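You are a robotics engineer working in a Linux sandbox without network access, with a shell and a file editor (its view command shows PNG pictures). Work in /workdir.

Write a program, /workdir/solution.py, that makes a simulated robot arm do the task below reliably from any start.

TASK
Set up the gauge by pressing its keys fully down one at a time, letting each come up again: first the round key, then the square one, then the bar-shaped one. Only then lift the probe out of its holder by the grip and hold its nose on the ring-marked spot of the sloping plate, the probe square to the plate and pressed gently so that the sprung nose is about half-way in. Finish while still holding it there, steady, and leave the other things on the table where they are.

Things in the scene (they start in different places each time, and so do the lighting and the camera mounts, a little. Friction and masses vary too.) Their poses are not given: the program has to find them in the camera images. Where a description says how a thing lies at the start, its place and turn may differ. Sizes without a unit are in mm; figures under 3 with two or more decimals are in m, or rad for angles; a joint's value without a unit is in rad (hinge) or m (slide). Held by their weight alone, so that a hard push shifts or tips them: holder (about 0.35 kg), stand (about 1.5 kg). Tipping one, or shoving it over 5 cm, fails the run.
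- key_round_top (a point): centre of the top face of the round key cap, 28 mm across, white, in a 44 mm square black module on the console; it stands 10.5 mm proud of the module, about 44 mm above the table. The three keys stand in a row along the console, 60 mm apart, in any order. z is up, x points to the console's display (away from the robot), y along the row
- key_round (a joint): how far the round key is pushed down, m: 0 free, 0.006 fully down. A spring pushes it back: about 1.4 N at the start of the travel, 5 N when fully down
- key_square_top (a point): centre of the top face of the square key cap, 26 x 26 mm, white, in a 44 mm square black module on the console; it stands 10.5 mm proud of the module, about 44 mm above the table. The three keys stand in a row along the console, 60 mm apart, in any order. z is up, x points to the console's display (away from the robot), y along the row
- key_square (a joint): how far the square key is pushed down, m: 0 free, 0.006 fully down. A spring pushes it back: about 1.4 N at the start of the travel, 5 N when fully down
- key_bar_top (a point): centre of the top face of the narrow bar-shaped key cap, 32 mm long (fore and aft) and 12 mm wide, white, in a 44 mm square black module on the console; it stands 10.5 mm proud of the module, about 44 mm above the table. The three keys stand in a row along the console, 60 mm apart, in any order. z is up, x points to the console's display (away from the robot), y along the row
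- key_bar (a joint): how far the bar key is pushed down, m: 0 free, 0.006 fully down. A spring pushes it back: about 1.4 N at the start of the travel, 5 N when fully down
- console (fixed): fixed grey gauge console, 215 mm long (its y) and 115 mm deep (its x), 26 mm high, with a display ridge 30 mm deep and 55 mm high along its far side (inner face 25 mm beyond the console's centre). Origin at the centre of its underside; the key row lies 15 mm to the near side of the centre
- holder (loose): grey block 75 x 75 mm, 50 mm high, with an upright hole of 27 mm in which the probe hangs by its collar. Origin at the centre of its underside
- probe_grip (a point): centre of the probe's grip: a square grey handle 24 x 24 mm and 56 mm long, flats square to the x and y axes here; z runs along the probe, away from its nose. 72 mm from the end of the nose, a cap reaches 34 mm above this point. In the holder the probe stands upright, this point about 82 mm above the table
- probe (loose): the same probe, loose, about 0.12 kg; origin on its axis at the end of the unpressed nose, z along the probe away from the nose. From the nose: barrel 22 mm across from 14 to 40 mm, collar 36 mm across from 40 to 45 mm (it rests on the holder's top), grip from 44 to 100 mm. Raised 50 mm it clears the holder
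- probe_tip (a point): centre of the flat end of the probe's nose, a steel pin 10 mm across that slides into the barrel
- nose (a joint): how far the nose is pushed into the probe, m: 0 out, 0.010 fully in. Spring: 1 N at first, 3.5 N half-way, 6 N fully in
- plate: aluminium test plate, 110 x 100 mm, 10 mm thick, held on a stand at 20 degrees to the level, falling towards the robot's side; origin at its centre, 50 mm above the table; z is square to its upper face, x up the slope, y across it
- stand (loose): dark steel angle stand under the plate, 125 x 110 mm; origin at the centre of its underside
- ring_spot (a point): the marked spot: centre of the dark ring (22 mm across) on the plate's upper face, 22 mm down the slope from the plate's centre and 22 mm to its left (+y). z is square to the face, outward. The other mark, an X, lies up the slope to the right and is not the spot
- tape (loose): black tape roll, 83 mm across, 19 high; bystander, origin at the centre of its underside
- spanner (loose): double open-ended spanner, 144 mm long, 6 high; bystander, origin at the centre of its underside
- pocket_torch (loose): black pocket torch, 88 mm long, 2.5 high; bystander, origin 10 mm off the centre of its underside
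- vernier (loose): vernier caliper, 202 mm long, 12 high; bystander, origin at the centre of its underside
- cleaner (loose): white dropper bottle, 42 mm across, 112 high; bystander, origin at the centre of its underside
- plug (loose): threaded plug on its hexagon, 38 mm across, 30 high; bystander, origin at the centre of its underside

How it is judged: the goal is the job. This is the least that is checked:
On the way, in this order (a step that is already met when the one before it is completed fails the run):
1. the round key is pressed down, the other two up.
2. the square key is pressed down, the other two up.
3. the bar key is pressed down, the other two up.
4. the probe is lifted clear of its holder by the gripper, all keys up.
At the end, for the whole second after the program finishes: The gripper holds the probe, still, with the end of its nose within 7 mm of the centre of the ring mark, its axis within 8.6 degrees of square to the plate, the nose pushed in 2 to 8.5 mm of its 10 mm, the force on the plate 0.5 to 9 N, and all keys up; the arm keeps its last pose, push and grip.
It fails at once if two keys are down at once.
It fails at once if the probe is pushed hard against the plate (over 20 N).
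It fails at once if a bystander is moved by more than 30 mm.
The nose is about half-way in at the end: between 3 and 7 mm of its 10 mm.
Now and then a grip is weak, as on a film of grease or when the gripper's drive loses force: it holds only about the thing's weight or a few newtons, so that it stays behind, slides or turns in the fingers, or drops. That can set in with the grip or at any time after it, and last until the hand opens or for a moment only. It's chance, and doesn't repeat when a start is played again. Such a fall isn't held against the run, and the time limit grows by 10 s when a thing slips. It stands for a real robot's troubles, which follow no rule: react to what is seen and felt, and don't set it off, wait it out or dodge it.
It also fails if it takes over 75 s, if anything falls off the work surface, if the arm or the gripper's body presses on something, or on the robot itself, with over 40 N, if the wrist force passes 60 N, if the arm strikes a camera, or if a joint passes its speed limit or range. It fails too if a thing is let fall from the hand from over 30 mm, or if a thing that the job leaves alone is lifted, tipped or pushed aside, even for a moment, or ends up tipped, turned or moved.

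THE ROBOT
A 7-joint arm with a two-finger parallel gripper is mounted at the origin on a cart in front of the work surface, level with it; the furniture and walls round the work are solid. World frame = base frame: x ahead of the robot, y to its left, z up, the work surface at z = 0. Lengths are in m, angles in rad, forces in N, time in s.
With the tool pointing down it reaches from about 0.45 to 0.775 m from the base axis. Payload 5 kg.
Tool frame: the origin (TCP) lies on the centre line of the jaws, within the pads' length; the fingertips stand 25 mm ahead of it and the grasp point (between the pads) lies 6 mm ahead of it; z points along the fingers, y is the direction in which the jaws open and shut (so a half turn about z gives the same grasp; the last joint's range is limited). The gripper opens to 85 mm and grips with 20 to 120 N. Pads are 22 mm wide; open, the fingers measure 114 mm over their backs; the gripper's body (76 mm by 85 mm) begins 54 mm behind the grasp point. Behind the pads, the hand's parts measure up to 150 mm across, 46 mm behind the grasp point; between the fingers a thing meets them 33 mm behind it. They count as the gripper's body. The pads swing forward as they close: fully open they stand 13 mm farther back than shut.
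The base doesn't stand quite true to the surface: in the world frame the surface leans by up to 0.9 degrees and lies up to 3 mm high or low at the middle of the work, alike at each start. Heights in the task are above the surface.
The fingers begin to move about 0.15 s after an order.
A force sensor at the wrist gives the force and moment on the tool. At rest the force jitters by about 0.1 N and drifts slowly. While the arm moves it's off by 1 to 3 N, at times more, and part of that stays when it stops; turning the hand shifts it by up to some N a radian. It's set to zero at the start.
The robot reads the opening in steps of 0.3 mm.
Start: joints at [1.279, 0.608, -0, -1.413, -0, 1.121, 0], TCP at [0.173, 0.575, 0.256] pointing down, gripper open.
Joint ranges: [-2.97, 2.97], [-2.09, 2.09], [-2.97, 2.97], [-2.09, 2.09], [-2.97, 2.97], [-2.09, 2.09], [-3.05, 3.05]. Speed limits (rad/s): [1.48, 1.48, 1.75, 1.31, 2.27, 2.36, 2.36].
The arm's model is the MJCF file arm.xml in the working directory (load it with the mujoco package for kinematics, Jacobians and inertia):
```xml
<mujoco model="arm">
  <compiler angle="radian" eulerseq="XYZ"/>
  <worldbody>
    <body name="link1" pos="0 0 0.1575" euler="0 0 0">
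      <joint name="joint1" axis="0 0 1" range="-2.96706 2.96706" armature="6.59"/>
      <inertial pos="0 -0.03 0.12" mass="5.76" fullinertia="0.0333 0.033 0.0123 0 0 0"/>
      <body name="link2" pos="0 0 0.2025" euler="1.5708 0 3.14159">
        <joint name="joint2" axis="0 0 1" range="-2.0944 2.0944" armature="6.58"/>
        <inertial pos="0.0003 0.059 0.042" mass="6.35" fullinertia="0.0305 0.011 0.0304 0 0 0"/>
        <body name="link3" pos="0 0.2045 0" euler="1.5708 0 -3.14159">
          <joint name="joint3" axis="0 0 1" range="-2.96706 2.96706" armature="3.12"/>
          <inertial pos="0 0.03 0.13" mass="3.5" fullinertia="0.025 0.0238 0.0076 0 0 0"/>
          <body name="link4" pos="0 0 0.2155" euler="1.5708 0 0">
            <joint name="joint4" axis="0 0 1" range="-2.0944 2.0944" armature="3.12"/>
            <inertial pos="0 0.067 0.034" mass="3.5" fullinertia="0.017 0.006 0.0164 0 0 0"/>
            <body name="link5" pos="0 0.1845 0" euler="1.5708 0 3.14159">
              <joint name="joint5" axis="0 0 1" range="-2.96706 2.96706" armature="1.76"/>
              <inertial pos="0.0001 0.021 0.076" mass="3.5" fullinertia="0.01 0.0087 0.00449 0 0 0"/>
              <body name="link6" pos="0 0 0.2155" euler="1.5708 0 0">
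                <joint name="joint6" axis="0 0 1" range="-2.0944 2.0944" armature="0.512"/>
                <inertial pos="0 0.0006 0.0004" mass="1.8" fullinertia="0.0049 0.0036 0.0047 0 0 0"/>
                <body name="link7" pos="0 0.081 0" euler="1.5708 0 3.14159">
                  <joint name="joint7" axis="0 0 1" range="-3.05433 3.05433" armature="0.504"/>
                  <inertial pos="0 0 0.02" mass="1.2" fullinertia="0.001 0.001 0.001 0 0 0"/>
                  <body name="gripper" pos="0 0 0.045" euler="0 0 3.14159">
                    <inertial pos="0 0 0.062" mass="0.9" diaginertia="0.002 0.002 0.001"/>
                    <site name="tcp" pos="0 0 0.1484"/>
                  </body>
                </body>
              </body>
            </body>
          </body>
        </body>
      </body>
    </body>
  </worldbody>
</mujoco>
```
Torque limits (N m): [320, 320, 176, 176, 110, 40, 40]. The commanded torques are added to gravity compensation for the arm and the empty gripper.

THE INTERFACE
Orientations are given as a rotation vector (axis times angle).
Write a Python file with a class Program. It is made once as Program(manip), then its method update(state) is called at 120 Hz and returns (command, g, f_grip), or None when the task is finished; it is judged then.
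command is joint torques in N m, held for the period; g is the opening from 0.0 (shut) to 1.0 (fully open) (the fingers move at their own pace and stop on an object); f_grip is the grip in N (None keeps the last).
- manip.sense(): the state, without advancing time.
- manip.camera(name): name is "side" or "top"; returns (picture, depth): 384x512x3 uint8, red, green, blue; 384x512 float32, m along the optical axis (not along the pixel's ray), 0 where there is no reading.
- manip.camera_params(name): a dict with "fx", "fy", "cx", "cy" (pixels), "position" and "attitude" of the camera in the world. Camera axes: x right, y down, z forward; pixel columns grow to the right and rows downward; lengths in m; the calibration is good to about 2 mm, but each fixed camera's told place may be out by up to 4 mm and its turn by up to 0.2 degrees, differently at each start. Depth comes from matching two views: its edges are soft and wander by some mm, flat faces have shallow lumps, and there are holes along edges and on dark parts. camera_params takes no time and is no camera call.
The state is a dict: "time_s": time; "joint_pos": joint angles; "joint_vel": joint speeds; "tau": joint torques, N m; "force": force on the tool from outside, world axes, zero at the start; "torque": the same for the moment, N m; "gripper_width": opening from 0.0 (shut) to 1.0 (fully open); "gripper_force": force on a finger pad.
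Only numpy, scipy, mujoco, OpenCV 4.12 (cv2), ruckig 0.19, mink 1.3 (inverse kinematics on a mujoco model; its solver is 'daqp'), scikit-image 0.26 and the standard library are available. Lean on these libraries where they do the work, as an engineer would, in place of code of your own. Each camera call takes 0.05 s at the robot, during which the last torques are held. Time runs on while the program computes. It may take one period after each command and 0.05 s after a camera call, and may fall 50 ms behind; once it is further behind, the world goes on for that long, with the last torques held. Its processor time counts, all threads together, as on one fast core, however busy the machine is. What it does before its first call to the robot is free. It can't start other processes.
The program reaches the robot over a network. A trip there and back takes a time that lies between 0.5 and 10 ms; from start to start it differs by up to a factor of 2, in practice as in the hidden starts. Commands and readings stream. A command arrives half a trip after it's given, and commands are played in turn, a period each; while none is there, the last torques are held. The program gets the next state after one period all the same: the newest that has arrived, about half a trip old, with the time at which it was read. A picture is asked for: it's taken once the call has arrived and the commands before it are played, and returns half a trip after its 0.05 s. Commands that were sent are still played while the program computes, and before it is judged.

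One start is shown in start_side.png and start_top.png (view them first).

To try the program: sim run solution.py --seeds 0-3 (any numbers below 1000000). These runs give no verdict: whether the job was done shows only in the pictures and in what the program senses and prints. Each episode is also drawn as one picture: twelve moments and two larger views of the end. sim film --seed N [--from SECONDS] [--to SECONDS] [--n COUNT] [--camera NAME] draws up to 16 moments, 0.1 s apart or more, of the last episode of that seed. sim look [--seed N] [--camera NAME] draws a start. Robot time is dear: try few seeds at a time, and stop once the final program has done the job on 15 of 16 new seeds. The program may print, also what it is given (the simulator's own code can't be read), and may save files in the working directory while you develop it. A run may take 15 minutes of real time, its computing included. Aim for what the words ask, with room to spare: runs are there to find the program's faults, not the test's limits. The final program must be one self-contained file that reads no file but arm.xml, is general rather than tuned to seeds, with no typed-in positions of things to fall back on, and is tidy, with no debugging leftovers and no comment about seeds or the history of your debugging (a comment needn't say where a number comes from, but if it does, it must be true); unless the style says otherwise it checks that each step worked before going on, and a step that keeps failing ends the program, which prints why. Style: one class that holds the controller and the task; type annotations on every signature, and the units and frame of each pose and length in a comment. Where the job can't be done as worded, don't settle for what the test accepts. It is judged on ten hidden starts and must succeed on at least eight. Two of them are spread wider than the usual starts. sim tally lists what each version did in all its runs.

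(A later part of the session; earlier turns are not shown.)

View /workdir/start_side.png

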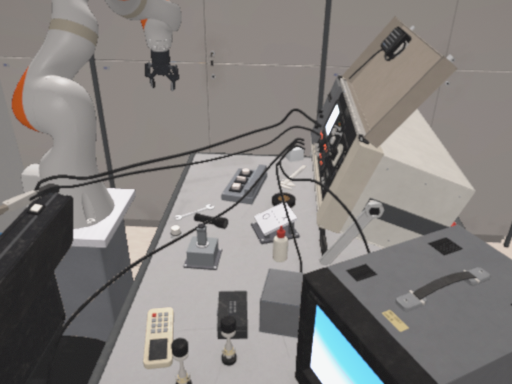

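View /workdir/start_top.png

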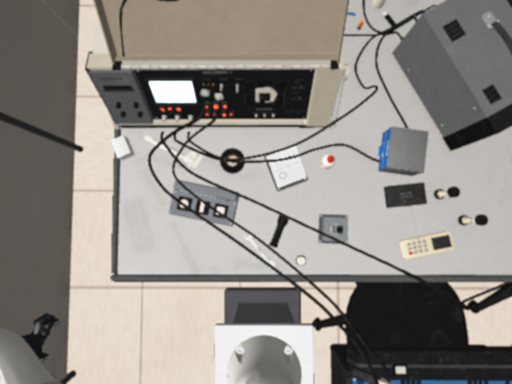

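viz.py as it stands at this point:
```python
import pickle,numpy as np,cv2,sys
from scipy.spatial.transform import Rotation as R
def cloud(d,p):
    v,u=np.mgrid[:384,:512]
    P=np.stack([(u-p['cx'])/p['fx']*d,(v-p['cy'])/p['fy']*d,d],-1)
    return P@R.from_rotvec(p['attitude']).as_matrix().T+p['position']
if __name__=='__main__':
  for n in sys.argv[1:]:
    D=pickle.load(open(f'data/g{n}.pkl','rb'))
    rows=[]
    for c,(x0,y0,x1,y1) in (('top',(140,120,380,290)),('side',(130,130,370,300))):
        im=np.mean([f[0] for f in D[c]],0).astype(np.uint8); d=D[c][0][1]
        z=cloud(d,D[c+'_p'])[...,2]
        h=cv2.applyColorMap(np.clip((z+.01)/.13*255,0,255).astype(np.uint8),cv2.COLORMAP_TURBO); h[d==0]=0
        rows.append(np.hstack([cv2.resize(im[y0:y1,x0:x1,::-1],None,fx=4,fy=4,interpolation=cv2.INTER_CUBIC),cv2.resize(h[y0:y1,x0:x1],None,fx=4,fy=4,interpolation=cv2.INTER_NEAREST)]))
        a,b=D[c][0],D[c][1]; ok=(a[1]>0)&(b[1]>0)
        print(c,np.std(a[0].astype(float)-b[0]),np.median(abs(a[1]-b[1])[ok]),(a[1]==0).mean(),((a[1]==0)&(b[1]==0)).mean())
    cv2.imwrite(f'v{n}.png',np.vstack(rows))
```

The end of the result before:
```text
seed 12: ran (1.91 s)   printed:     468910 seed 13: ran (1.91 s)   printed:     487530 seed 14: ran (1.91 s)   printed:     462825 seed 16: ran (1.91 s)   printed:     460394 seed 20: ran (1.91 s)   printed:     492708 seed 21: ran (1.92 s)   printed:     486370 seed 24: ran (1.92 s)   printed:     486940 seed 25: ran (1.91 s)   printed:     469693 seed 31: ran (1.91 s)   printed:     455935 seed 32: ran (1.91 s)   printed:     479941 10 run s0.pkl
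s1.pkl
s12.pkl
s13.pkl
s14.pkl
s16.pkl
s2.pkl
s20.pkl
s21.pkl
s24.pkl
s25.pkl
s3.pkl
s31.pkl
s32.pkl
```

```bash
cd /workdir; cat > v2.py <<'E'
import pickle,numpy as np,cv2,warnings
warnings.simplefilter('ignore')
from viz import cloud
from scipy import ndimage as ni
rows=[];S=[0,1,2,3,12,13,14,16,20,21,24,25,31,32]
for s in S:
    D=pickle.load(open(f'data/s{s}.pkl','rb'))
    out={}
    for c in('top','side'):
        d=np.array([f[1] for f in D[c]]); d[d==0]=np.nan; d=np.nanmedian(d,0)
        P=cloud(d,D[c+'_p']); out[c]=(np.mean([f[0] for f in D[c]],0),P)
        m=(P[...,0]>.42)&(P[...,0]<.8)&(abs(P[...,1])<.45)&(abs(P[...,2])<.015)
        Q=P[m]; A=np.c_[Q[:,0]-.6,Q[:,1],np.ones(len(Q))]; k=np.ones(len(Q),bool)
        for _ in range(5):
            w=np.linalg.lstsq(A[k],Q[k,2],rcond=None)[0]; r=Q[:,2]-A@w; k=abs(r)<2*r[k].std()+.0005
        print(s,c,np.round(w*1000,1),round(r[k].std()*1000,2),end=' | ')
    print()
    if s==13:
        P=out['top'][1]; Q=out['side'][1]
        cv2.imwrite('lump.png',cv2.resize(np.hstack([cv2.applyColorMap(np.clip((np.nan_to_num(X[100:330,100:420,2])+.015)/.03*255,0,255).astype(np.uint8),cv2.COLORMAP_TURBO) for X in(P,Q)]),None,fx=3,fy=3))
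    P=out['top'][1]
    m=(P[...,2]>.04)&(P[...,2]<.058)&(P[...,1]<-.1)&(P[...,1]>-.4)&(P[...,0]>.4)&(P[...,0]<.72)
    m=ni.binary_fill_holes(ni.binary_opening(m,iterations=2)); 
    f=ni.gaussian_filter(((P[...,2]>.095)&(P[...,2]<.125)&(P[...,1]<-.05)&(P[...,1]>-.4)&(P[...,0]>.4)&(P[...,0]<.72)&(out['top'][0][...,0]<out['top'][0][...,1]+30)).astype(float),3)
    v,u=np.unravel_index(f.argmax(),f.shape); p=P[v,u]
    Q=out['side'][1]; e=np.linalg.norm(np.nan_to_num(Q-p+[0,0,.04],nan=9),axis=-1); v2,u2=np.unravel_index(e.argmin(),e.shape)
    rows.append(np.vstack([cv2.resize(out[c][0][a-26:a+26,b-24:b+24,::-1],None,fx=5.5,fy=5.5,interpolation=cv2.INTER_CUBIC) for c,a,b in(('top',v,u-3),('side',v2,u2))]))
cv2.imwrite('m.png',np.vstack([np.hstack(rows[:7]),np.hstack(rows[7:])]).clip(0,255).astype(np.uint8))
E
python v2.py
```

View /workdir/m.png

View /workdir/lump.png

```text
0 top [ 2.5 10.9  3.5] 1.85 | 0 side [ 0.7 13.6  1.8] 1.56 | 
1 top [ 0.7 14.  -3.9] 1.84 | 1 side [ 0.8 11.8  2.5] 1.58 | 
2 top [ 3.1 13.   1.9] 1.91 | 2 side [ 5.3 16.   5.5] 1.65 | 
3 top [0.2 8.9 4.6] 1.82 | 3 side [ 3.4  8.3 -2.9] 1.54 | 
12 top [ 3.7 13.7 -0.2] 1.72 | 12 side [ 3.6 14.5  1.8] 1.47 | 
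13 top [ 7.2 12.6  0.8] 1.67 | 13 side [-1.8 13.2  4.3] 1.58 | 
14 top [ 1.9 10.8  4.8] 1.65 | 14 side [ 2.  10.7 -1.2] 1.6 | 
16 top [2.1 9.8 1.2] 1.74 | 16 side [ 4.  12.6  3.5] 1.43 | 
20 top [1.3 9.1 8.6] 1.64 | 20 side [ 2.7 10.4  1.7] 1.67 | 
21 top [ 3.2 15.1  4.7] 1.65 | 21 side [ 2.2 12.7  2.5] 1.47 | 
24 top [ 1.8 13.7 -1.6] 1.76 | 24 side [ 5.4 12.4  1.2] 1.48 | 
25 top [-0.4  9.3 -2.3] 1.72 | 25 side [-1.5 14.7  6.3] 1.49 | 
31 top [ 2.6 13.1 -1.8] 1.61 | 31 side [ 5.3 11.6  0.4] 1.41 | 
32 top [ 2.2 15.2  2.7] 1.66 | 32 side [-0.2 11.2  7. ] 1.5 |
```

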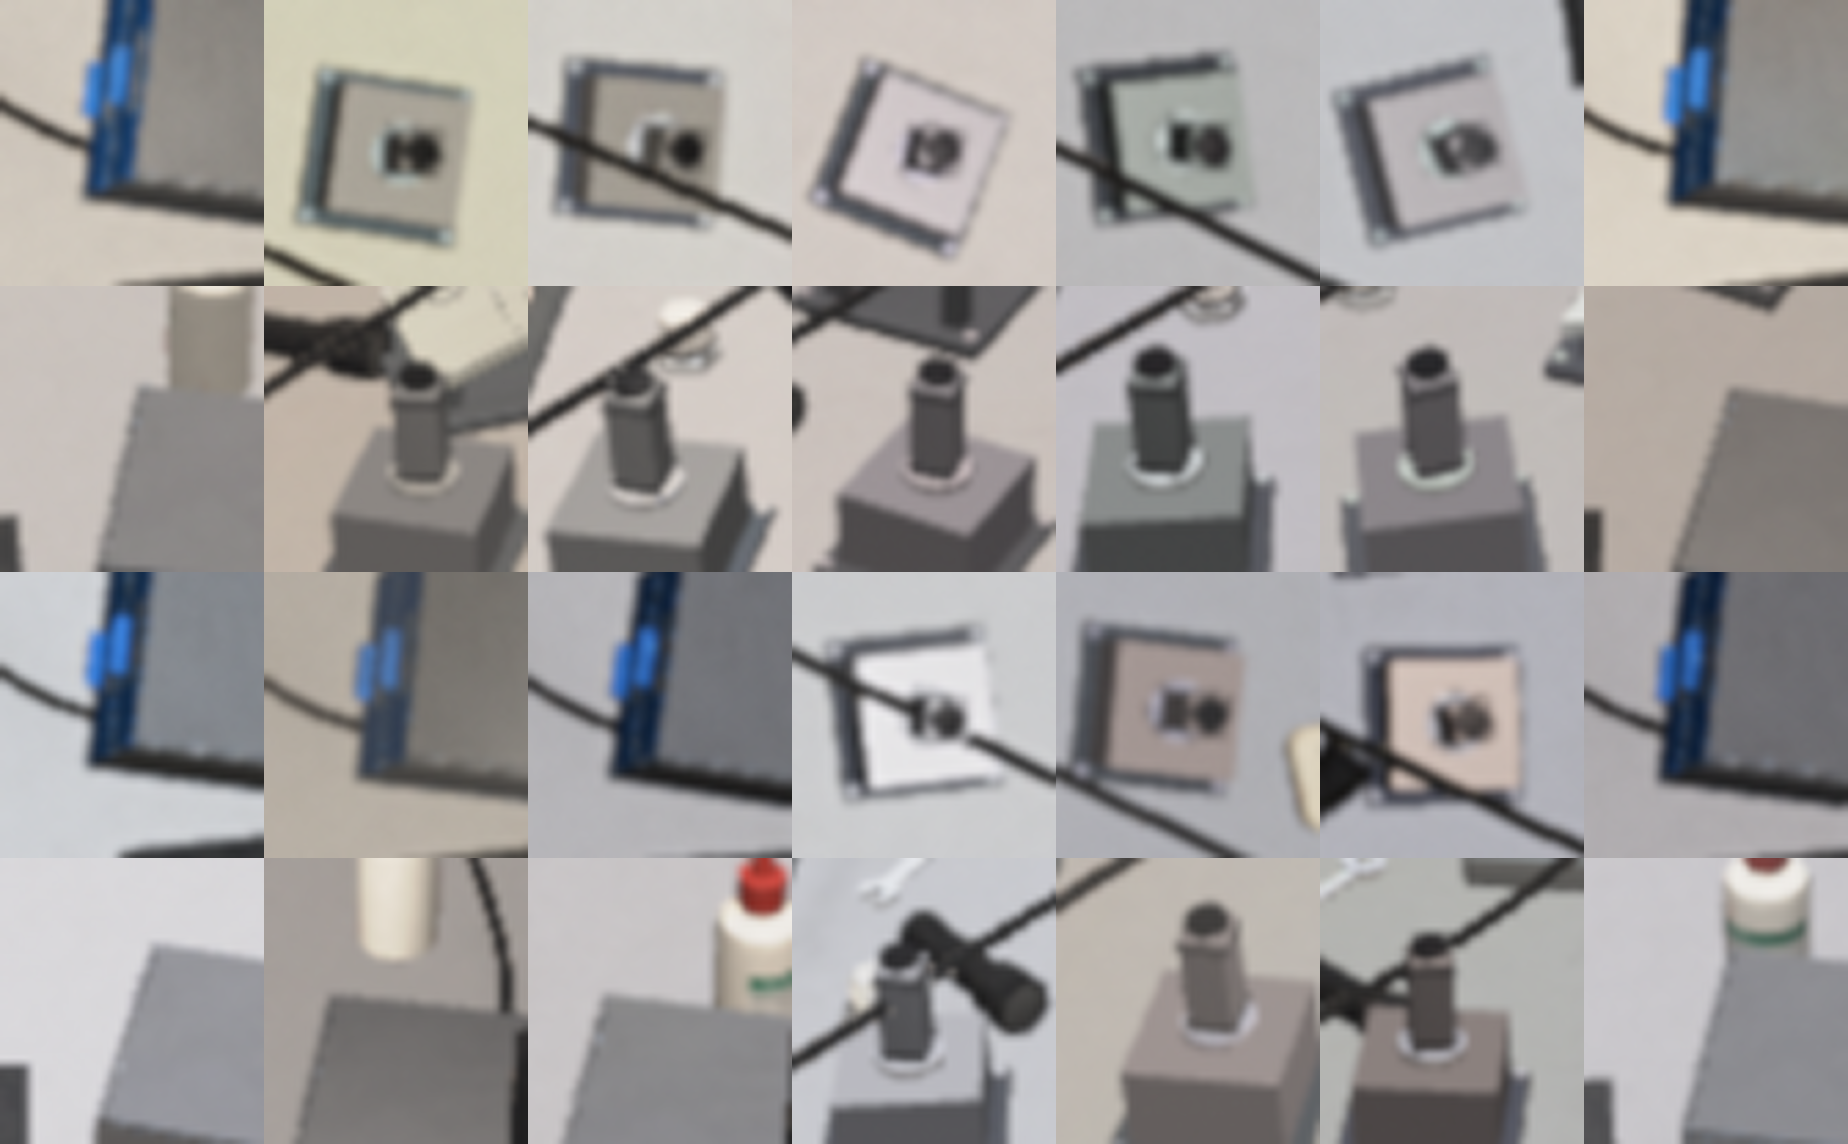

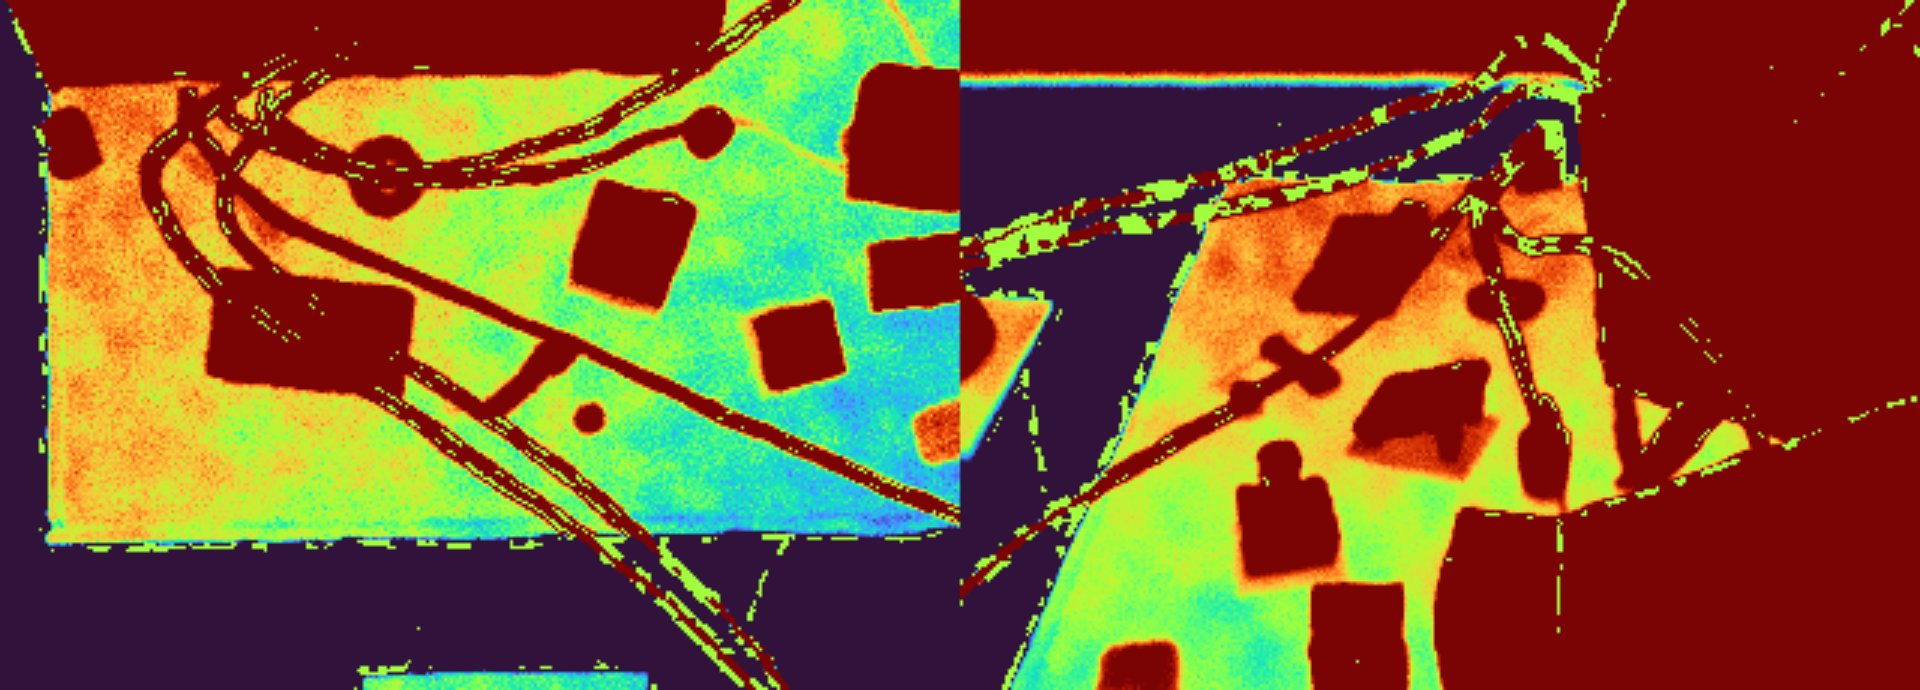

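```bash
cd /workdir; cat > vis.py <<'E'
from __future__ import annotations

import itertools
import warnings
from typing import Any, Callable, Generator, NamedTuple, Sequence

import cv2
import mink
import mujoco
import numpy as np
from ruckig import InputParameter, Ruckig, Trajectory
from scipy import ndimage, optimize
from scipy.spatial.transform import Rotation

# Units are m, rad, s and N throughout. A pose is a 4x4 matrix; it is in the world (robot base)
# frame unless its comment names another.
Array = np.ndarray
View = dict[str, Any]  # "grey" picture, "points" (camera frame, m), "lens" matrix, camera "pose"
Prism = tuple[str, Array, float, float]  # paint, convex outline (x, y), bottom z, top z; own frame
Body = tuple[Array, Sequence[Prism]]  # pose and prisms, listed from the back to the front
MM = 1e-3


# ---------------------------------------------------------------------------------- geometry

def pose(xyz: Sequence[float] = (0, 0, 0), turn: Sequence[float] = (0, 0, 0)) -> Array:
    """Pose from a position (m) and a rotation vector (rad), both in the parent frame."""
    result = np.eye(4)
    result[:3, :3] = cv2.Rodrigues(np.asarray(turn, float))[0]
    result[:3, 3] = xyz
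    return result


def planar(p: Sequence[float]) -> Array:
    """Pose from x, y (m) and yaw (rad) in the parent frame."""
    return pose((p[0], p[1], 0), (0, 0, p[2]))


def apply(frame: Array, points: Array | Sequence[float]) -> Array:
    """Points (m) given in `frame`, expressed in that frame's parent."""
    return np.asarray(points) @ frame[:3, :3].T + frame[:3, 3]


def box(paint: str, size: Sequence[float], z: Sequence[float],
        at: Sequence[float] = (0, 0)) -> Prism:
    """Box from its x-y size, z range and x-y centre, all in mm in its body's frame."""
    corners = np.array([[1, 1], [-1, 1], [-1, -1], [1, -1]]) * np.array(size) / 2
    return paint, (corners + at) * MM, z[0] * MM, z[1] * MM


def disc(paint: str, across: float, z: Sequence[float], at: Sequence[float] = (0, 0)) -> Prism:
    """Cylinder from its diameter, z range and x-y centre, all in mm in its body's frame."""
    angles = np.linspace(0, 2 * np.pi, 16, endpoint=False)
    rim = np.c_[np.cos(angles), np.sin(angles)] * across / 2
    return paint, (rim + at) * MM, z[0] * MM, z[1] * MM


# The things, each in its own frame as the task describes it.
KEY_ORDER = ("round", "square", "bar")
KEY_SLOTS = ((-15, -60), (-15, 0), (-15, 60))  # mm, console frame
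CONSOLE = [box("case", (115, 215), (0, 26)), box("ridge", (30, 215), (26, 55), (40, 0)),
           *(box("module", (44, 44), (26, 33.5), slot) for slot in KEY_SLOTS)]
HOLDER = [box("foot", (90, 90), (0, 4)), box("block", (75, 75), (4, 50))]
PROBE = [disc("nose", 10, (0, 14)), disc("barrel", 22, (14, 40)), disc("collar", 36, (40, 45)),
         box("grip", (24, 24), (45, 100)), disc("cap", 20, (100, 106))]
STAND = [box("stand", (125, 110), (0, 6))]
PLATE = [box("plate", (110, 100), (-5, 5)), disc("ring", 22, (5, 5), (-22, 22)),
         disc("plate", 18, (5, 5), (-22, 22))]
PLATE_ON_STAND = pose((0, 0, 0.050), (0, -np.radians(20), 0))  # stand frame
RING_ON_PLATE = pose((-0.022, 0.022, 0.005))  # plate frame
PROBE_IN_HOLDER = pose((0, 0, 0.010))  # holder frame


def key_caps(names: Sequence[str]) -> list[Prism]:
    """The three caps in the console frame, for the key names in slot order."""
    z = (33.5, 44)  # mm
    return [disc("key", 28, z, slot) if name == "round" else
            box("key", (26, 26) if name == "square" else (32, 12), z, slot)
            for name, slot in zip(names, KEY_SLOTS)]


# ------------------------------------------------------------------------------------ vision

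def make_view(frames: Sequence[tuple[Array, Array]], params: dict[str, Any]) -> View:
    """Merge several (picture, depth) frames of one camera; unread depth becomes NaN."""
    depths = np.array([depth for _, depth in frames])
    reads = (depths > 0).sum(axis=0)
    depth = np.where(2 * reads >= len(frames), depths.sum(axis=0) / np.maximum(reads, 1), np.nan)
    lens = np.array([[params["fx"], 0, params["cx"]], [0, params["fy"], params["cy"]], [0, 0, 1]])
    rows, cols = np.indices(depth.shape)
    rays = np.dstack([cols, rows, np.ones_like(rows)]) @ np.linalg.inv(lens).T
    grey = np.mean([cv2.cvtColor(picture, cv2.COLOR_RGB2GRAY) for picture, _ in frames], axis=0)
    return {"grey": grey, "points": rays * depth[..., None], "lens": lens,
            "pose": pose(params["position"], params["attitude"])}


def project(view: View, frame: Array, points: Array) -> Array:
    """Column, row (pixels) and depth (m) of points given in `frame` (m)."""
    seen = apply(np.linalg.inv(view["pose"]) @ frame, points) @ view["lens"].T
    seen[..., :2] /= seen[..., 2:]
    return seen


def cloud(view: View, frame: Array) -> Array:
    """The view's depth points (m) in `frame`, one a pixel."""
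    return apply(np.linalg.inv(frame) @ view["pose"], view["points"])


def find_table(view: View) -> Array:
    """Pose of the work surface: origin under the world's, z square to the surface."""
    points = cloud(view, np.eye(4))[::2, ::2].reshape(-1, 3)
    points = points[(np.hypot(points[:, 0], points[:, 1]) < 0.9) & (abs(points[:, 2]) < 0.02)
                    & (points[:, 0] > 0.4)]
    terms = np.c_[points[:, :2], np.ones(len(points))]
    fit = optimize.least_squares(lambda p: terms @ p - points[:, 2], np.zeros(3),
                                 jac=lambda p: terms, loss="cauchy", f_scale=2 * MM).x
    return pose((0, 0, fit[2]), (fit[1], -fit[0], 0))


def relief(bodies: Sequence[Body], half: Sequence[float], step: float) -> Array:
    """Points (m) of the bodies' upper faces, or the ground, on a grid of half size `half`."""
    axes = [np.linspace(-h, h, 2 * round(h / step) + 1) for h in half]
    grid = np.array(list(itertools.product(*axes, [0.0])))
    for frame, prisms in bodies:
        for _, outline, _, top in prisms:
            face = apply(frame, np.c_[outline, np.full(len(outline), top)])
            slope = np.linalg.lstsq(np.c_[face[:, :2], np.ones(len(face))], face[:, 2])[0]
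            contour = face[:, :2].astype(np.float32)
            inside = [cv2.pointPolygonTest(contour, p[:2], False) > 0 for p in grid]
            grid[inside, 2] = grid[inside, :2] @ slope[:2] + slope[2]
    return grid


def search(view: View, table: Array, shape: Array, yaws: Array) -> tuple[Array, float]:
    """Where the relief `shape` best matches the depth picture.

    Returns x, y (m) and yaw (rad) in the table frame, and the mismatch from 0 to 1.
    """
    points = cloud(view, table)
    height = points[..., 2].astype(np.float32)

    def mismatch(places: Array, yaw: float) -> Array:
        seen = project(view, table, apply(planar((0, 0, yaw)), shape) + places[:, None])
        read = cv2.remap(height, seen[..., :2].astype(np.float32), None, cv2.INTER_NEAREST)
        error = np.minimum(((read - shape[:, 2]) / 0.012) ** 2, 1)
        hidden = ~(read < shape[:, 2].max() + 0.03)
        return np.where(hidden, 0.5, error).mean(axis=1)

    def best(places: Array, yaws: Array) -> tuple[Array, float]:
        costs = np.array([mismatch(places, yaw) for yaw in yaws])
        i, j = np.unravel_index(costs.argmin(), costs.shape)
        return np.r_[places[j, :2], yaws[i]], costs[i, j]

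    # Coarse: try the shape's middle on every point in reach that has about its height.
    middle = shape[len(shape) // 2, 2]
    near = points[(abs(height - middle) < 0.02) & (points[..., 0] > 0.3)
                  & (np.hypot(points[..., 0], points[..., 1]) < 0.9)]
    places = np.unique(np.round(near[:, :2] / 0.012), axis=0) * 0.012
    found, cost = best(np.c_[places, np.zeros(len(places))], yaws)
    for step, turn in ((3 * MM, 0.06), (1 * MM, 0.02)):
        steps = np.arange(-3, 4)
        places = np.array(list(itertools.product(steps, steps, [0]))) * step + [*found[:2], 0]
        found, cost = best(places, found[2] + turn * steps)
    return found, cost


def render(view: View, bodies: Sequence[Body], window: Array) -> Array:
    """Draw the bodies in a pixel window (left, top, right, bottom) as blurred layers.

    Layer 0 is the share of each pixel that shows the background. Each paint then has a layer
    for its end faces and three for its shaded sides, so that a picture of the bodies under
    any lighting is nearly a weighted sum of the layers.
    """
    fine = 6  # samples along a pixel's side
    width, height = window[2:] - window[:2]
    faces = np.zeros((height * fine, width * fine), np.uint8)
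    paints = list(dict.fromkeys(prism[0] for _, prisms in bodies for prism in prisms))
    shades = np.zeros((256, 1 + 4 * len(paints)), np.float32)
    shades[0, 0] = 1
    count = 0
    for frame, prisms in bodies:
        eye = apply(np.linalg.inv(frame), view["pose"][:3, 3])  # m, body frame
        for paint, outline, bottom, top in prisms:
            n, layer = len(outline), 1 + 4 * paints.index(paint)
            corners = np.c_[np.tile(outline, (2, 1)), np.repeat([bottom, top], n)]
            pixels = project(view, frame, corners)[:, :2] - window[:2]
            pixels = np.round(((pixels + 0.5) * fine - 0.5) * 16).astype(np.int32)
            normals = (np.roll(outline, -1, axis=0) - outline) @ [[0, -1], [1, 0]]
            normals /= np.linalg.norm(normals, axis=1, keepdims=True)
            for i in np.flatnonzero((((eye[:2] - outline) * normals).sum(axis=1) > 0) & (top > bottom)):
                count += 1
                shades[count, layer + 1:layer + 4] = 1, *normals[i]
                j = (i + 1) % n
                cv2.fillConvexPoly(faces, pixels[[i, j, j + n, i + n]], count, shift=4)
            if not bottom <= eye[2] <= top:
                count += 1
                shades[count, layer] = 1
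                cv2.fillConvexPoly(faces, pixels[n:] if eye[2] > top else pixels[:n], count, shift=4)
    cell = (np.arange(height * fine) // fine)[:, None] * width + np.arange(width * fine) // fine
    cover = np.bincount((cell * (count + 1) + faces).ravel(), minlength=height * width * (count + 1))
    layers = cover.reshape(height, width, -1).astype(np.float32) @ shades[:count + 1] / fine ** 2
    return cv2.GaussianBlur(layers, (5, 5), BLUR)

BLUR=0.8
DBG=None
def matcher(view: View, focus: Sequence[Body], margin: int,
            background: Array | None = None) -> Callable[[Sequence[Body]], float]:
    """A cost that tells how badly bodies explain the picture within `margin` pixels of `focus`.

    Without a `background` picture, the background is filled in from around the focus.
    """
    corners = np.vstack([project(view, frame, np.c_[outline, np.full(len(outline), z)])
                         for frame, prisms in focus for _, outline, *ends in prisms for z in ends])
    window = np.r_[corners[:, :2].min(axis=0) - margin - 2, corners[:, :2].max(axis=0) + margin + 3]
    window = np.clip(window, 0, view["grey"].shape[::-1] * 2).astype(int)
    crop = np.s_[window[1]:window[3], window[0]:window[2]]
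    region = ndimage.binary_dilation(render(view, focus, window)[..., 0] < 0.5, iterations=margin)
    grey = view["grey"][crop]
    behind = (cv2.inpaint(grey.astype(np.uint8), region.astype(np.uint8), 2, cv2.INPAINT_NS)
              if background is None else background[crop])
    # Things well in front of the focus, such as hanging cables, are left out.
    used = region & ~(view["points"][crop][..., 2] < corners[:, 2].min() - 0.04)
    grey, behind = grey[used], behind[used]

    def cost(bodies: Sequence[Body]) -> float:
        layers = render(view, bodies, window)[used].astype(float)
        wanted, layers = grey - layers[:, 0] * behind, layers[:, 1:]
        weights = np.ones(len(wanted))
        for _ in range(4):
            weighted = layers.T * weights
            tones = np.linalg.solve(weighted @ layers + 0.01 * np.eye(len(weighted)), weighted @ wanted)
            error = wanted - layers @ tones
            weights = 1 / (1 + (error / 12) ** 2)
        if DBG is not None:
            a=np.zeros(used.shape);a[used]=grey-error; e=np.full(used.shape,128.);e[used]=128+2*error
            DBG[id(view)]=np.hstack([view['grey'][crop],a,e])
        return -np.log(weights).mean()

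    return cost


def refine(cost: Callable[[Array], float], start: Sequence[float],
           steps: Sequence[float]) -> tuple[Array, float]:
    """Minimise `cost` near `start`, from first steps of the given sizes."""
    start, steps = np.asarray(start, float), np.asarray(steps, float)
    simplex = np.vstack([np.zeros(len(steps)), np.eye(len(steps))])
    fit = optimize.minimize(lambda u: cost(start + u * steps), simplex[0], method="Nelder-Mead",
                            options={"initial_simplex": simplex, "xatol": 0.08, "fatol": 1.0,
                                     "maxfev": 40 * len(steps)})
    return start + fit.x * steps, fit.fun
E
cat > tv.py <<'E'
import pickle,time,sys,vis
from vis import *
cv2.setNumThreads(1)
S=[0,1,2,3,12,13,14,16,20,21,24,25,31,32]
vis.DBG={}
rows=[]
def pad(a,w,h):
    o=np.zeros((h,w));a=a[:h,:w];o[:a.shape[0],:a.shape[1]]=a;return o
for s in S:
    D=pickle.load(open(f'data/s{s}.pkl','rb')); t0=time.process_time()
    top,side=[make_view(D[c],D[c+'_p']) for c in('top','side')]
    T=find_table(top); I=np.eye(4); yaws=np.radians(np.arange(-90,91,12))
    c,cc=search(top,T,relief([(I,CONSOLE+key_caps(['square']*3))],(.072,.12),.012),yaws)
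    p,pc=search(top,T,relief([(I,STAND),(PLATE_ON_STAND,PLATE)],(.07,.07),.01),yaws)
    h,hc=search(top,T,relief([(I,HOLDER),(PROBE_IN_HOLDER,PROBE[2:])],(.056,.056),.008),yaws[4:12])
    t1=time.process_time(); row=[]
    m=matcher(top,[(T@planar(c),CONSOLE[2:])],2)
    res=lambda c:sorted((m([(T@planar(c),CONSOLE+key_caps(n))]),n) for n in itertools.permutations(KEY_ORDER))
    n=res(c)[0][1]
    c2,f=refine(lambda q:m([(T@planar(q),CONSOLE+key_caps(n))]),c,(.002,.002,.02))
    r=res(c2); m([(T@planar(c2),CONSOLE+key_caps(r[0][1]))]); row.append(pad(vis.DBG[id(top)],200,50))
    st=lambda q:[(T@planar(q),STAND),(T@planar(q)@PLATE_ON_STAND,PLATE)]
    m=matcher(top,st(p),3); p2,pf=refine(lambda q:m(st(q)),p,(.002,.002,.02)); m(st(p2)); row.append(pad(vis.DBG[id(top)],180,50))
    m=matcher(top,[(st(p2)[1][0],PLATE[1:2])],3); p3,_=refine(lambda q:m(st([*q,p2[2]])),p2[:2],(.001,.001))
    ho=lambda q:[(T@planar(q),HOLDER),(T@planar([q[0],q[1],q[3]])@PROBE_IN_HOLDER,PROBE[2:])]
    m=matcher(top,ho([*h,0]),3); h2,hf=refine(lambda q:m(ho(q)),[*h,0],(.002,.002,.03,.2)); m(ho(h2)); row.append(pad(vis.DBG[id(top)],140,50))
    rows.append(np.hstack(row))
    np.set_printoptions(precision=1,suppress=True,linewidth=200); k=np.array([1e3,1e3,57.3])
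    print(s,'t %.2f %.2f'%(t1-t0,time.process_time()-t1),'cost %.2f %.2f %.2f'%(cc,pc,hc),'\n  con',c*k,(c2-c)*k,r[0][1],'%.3f %.3f'%(r[0][0],r[1][0]),'\n  plate',p*k,(p2-p)*k,(p3-p2[:2])*1e3,'%.2f'%pf,' holder',h*k,(h2[:3]-h)*k,round(h2[3]*57.3),'%.2f'%hf)
cv2.imwrite('m.png',cv2.resize(np.vstack(rows).clip(0,255).astype(np.uint8),None,fx=3,fy=3,interpolation=cv2.INTER_NEAREST))
E
OMP_NUM_THREADS=1 python tv.py
```

View /workdir/m.png

```text
0 t 1.97 0.69 cost 0.33 0.24 0.33 
  con [521.  168.  -20.3] [ 5.4 -1.3  3.3] ('square', 'round', 'bar') 0.843 0.935 
  plate [ 647.  -102.     9.4] [-4.3 -0.9 -1. ] [0.6 0.7] 0.28  holder [ 387.  -329.   -20.8] [ 0.5  0.  -1.2] -17 0.48
1 t 1.27 0.69 cost 0.18 0.27 0.25 
  con [402.  323.   14.6] [2.7 3.2 0.8] ('round', 'bar', 'square') 0.448 0.569 
  plate [541.  -59.   23.7] [-4.7  2.6 -2.1] [0.7 0.2] 0.49  holder [ 519.  -224.    -8.3] [-1.7 -1.1 -1.4] -2 0.25
2 t 1.41 0.87 cost 0.28 0.26 0.38 
  con [494.  241.  -14.6] [1.7 3.5 0.6] ('bar', 'round', 'square') 0.594 0.724 
  plate [662.  -74.  -23.7] [-4.1 -1.9  5. ] [ 1.3 -0.4] 0.40  holder [ 709.  -222.    12.9] [-5.9  1.   2.3] 21 0.75
3 t 1.25 0.89 cost 0.19 0.23 0.25 
  con [374.  346.    1.4] [ 0.5 -1.7  1.6] ('bar', 'square', 'round') 0.403 0.533 
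  plate [531.   27.  -20.3] [-1.   3.2 -1.2] [-0.   0.3] 0.25  holder [ 564.  -223.   -24.9] [-2.8  3.1  2.2] -11 0.37
12 t 1.83 1.13 cost 0.27 0.24 0.35 
  con [471.  192.  -10.6] [ 2.   2.2 -0.9] ('round', 'bar', 'square') 0.421 0.557 
  plate [ 640.  -154.    -7.1] [-3.9  0.5  2.6] [ 0.9 -0.3] 0.28  holder [ 646.  -299.   -36.3] [-4.9  4.8  0.5] -14 0.22
13 t 1.69 0.90 cost 0.30 0.21 0.25 
  con [520.  206.   -7.1] [ 4.   1.3 -1.1] ('round', 'square', 'bar') 0.553 0.575 
  plate [ 615.  -146.   -20.3] [-2.8  6.8  2.7] [0. 0.] 0.11  holder [ 504.  -316.    11.7] [-1.8  0.8  0.9] 13 0.25
14 t 1.40 0.63 cost 0.29 0.23 0.26 
  con [529.  163.   11.1] [1.3 2.9 1.3] ('bar', 'round', 'square') 0.573 0.723 
  plate [ 630.  -123.   -24.9] [-3.7  2.4  3.1] [-0.   0.2] 0.23  holder [ 486.  -309.    14.6] [-1.8 -1.8  3.1] 8 0.28
16 t 1.36 0.91 cost 0.26 0.23 0.38 
  con [499.  248.   -4.9] [ 3.1  0.2 -0.5] ('round', 'bar', 'square') 0.514 0.627 
  plate [626. -54.   6.] [-3.5  0.3  2. ] [1.  0.3] 0.29  holder [ 731.  -255.    26.6] [ 4.1  4.4 -3.9] -10 0.72
20 t 1.62 0.79 cost 0.20 0.22 0.30 
  con [435.  310.    0.3] [1.1 1.8 0.7] ('bar', 'round', 'square') 0.340 0.535 
  plate [588.  -19.   20.3] [-5.1  2.4 -1. ] [-1.1  0.9] 0.35  holder [ 458.  -345.    -8.8] [-1.7  1.4  6.5] 2 0.17
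21 t 1.84 0.82 cost 0.20 0.21 0.23 
  con [430.  330.  -13.4] [ 4.  -0.3 -0.6] ('bar', 'square', 'round') 0.185 0.374 
  plate [553.   16.   -2.6] [-4.2 -0.6 -0.8] [-0.5 -0.2] 0.41  holder [ 560. -238.   -2.] [ 0.  -0.1 -0.5] -5 0.25
24 t 1.77 1.00 cost 0.20 0.27 0.34 
  con [483.  344.    0.3] [ 2.6  0.  -0.3] ('round', 'square', 'bar') 0.472 0.613 
  plate [637.  41.   2.] [-1.8 -0.2 -3.9] [0.2 0.7] 0.44  holder [ 434.  -212.    -4.2] [-1.1 -0.8 10.5] -36 0.63
25 t 1.61 1.04 cost 0.31 0.23 0.37 
  con [479.  151.   -7.1] [ 2.1 -3.1  2.7] ('bar', 'round', 'square') 0.407 0.590 
  plate [ 639.  -141.   -10.6] [-4.1  4.2  1.4] [-0.2 -0.3] 0.24  holder [ 725. -289.    2.] [-2.4  9.9 -4.5] -3 0.47
31 t 1.46 1.00 cost 0.32 0.25 0.35 
  con [539.  179.    1.4] [ 2.9  5.2 -2. ] ('bar', 'square', 'round') 0.464 0.643 
  plate [ 659.  -148.     8.3] [-3.3 -0.6  0.4] [ 0.5 -0.9] 0.38  holder [ 500.  -171.    16.3] [ -3.6   1.6 -15.1] 13 0.54
32 t 1.41 1.08 cost 0.21 0.25 0.35 
  con [426. 327.  -6.] [4.3 2.1 0. ] ('bar', 'round', 'square') 0.269 0.463 
  plate [606.  -42.  -15.7] [-5.7  5.1 -0.3] [0.3 0.5] 0.27  holder [ 672.  -279.    20.8] [ 1.1 -4.1  4.2] 28 0.54
```

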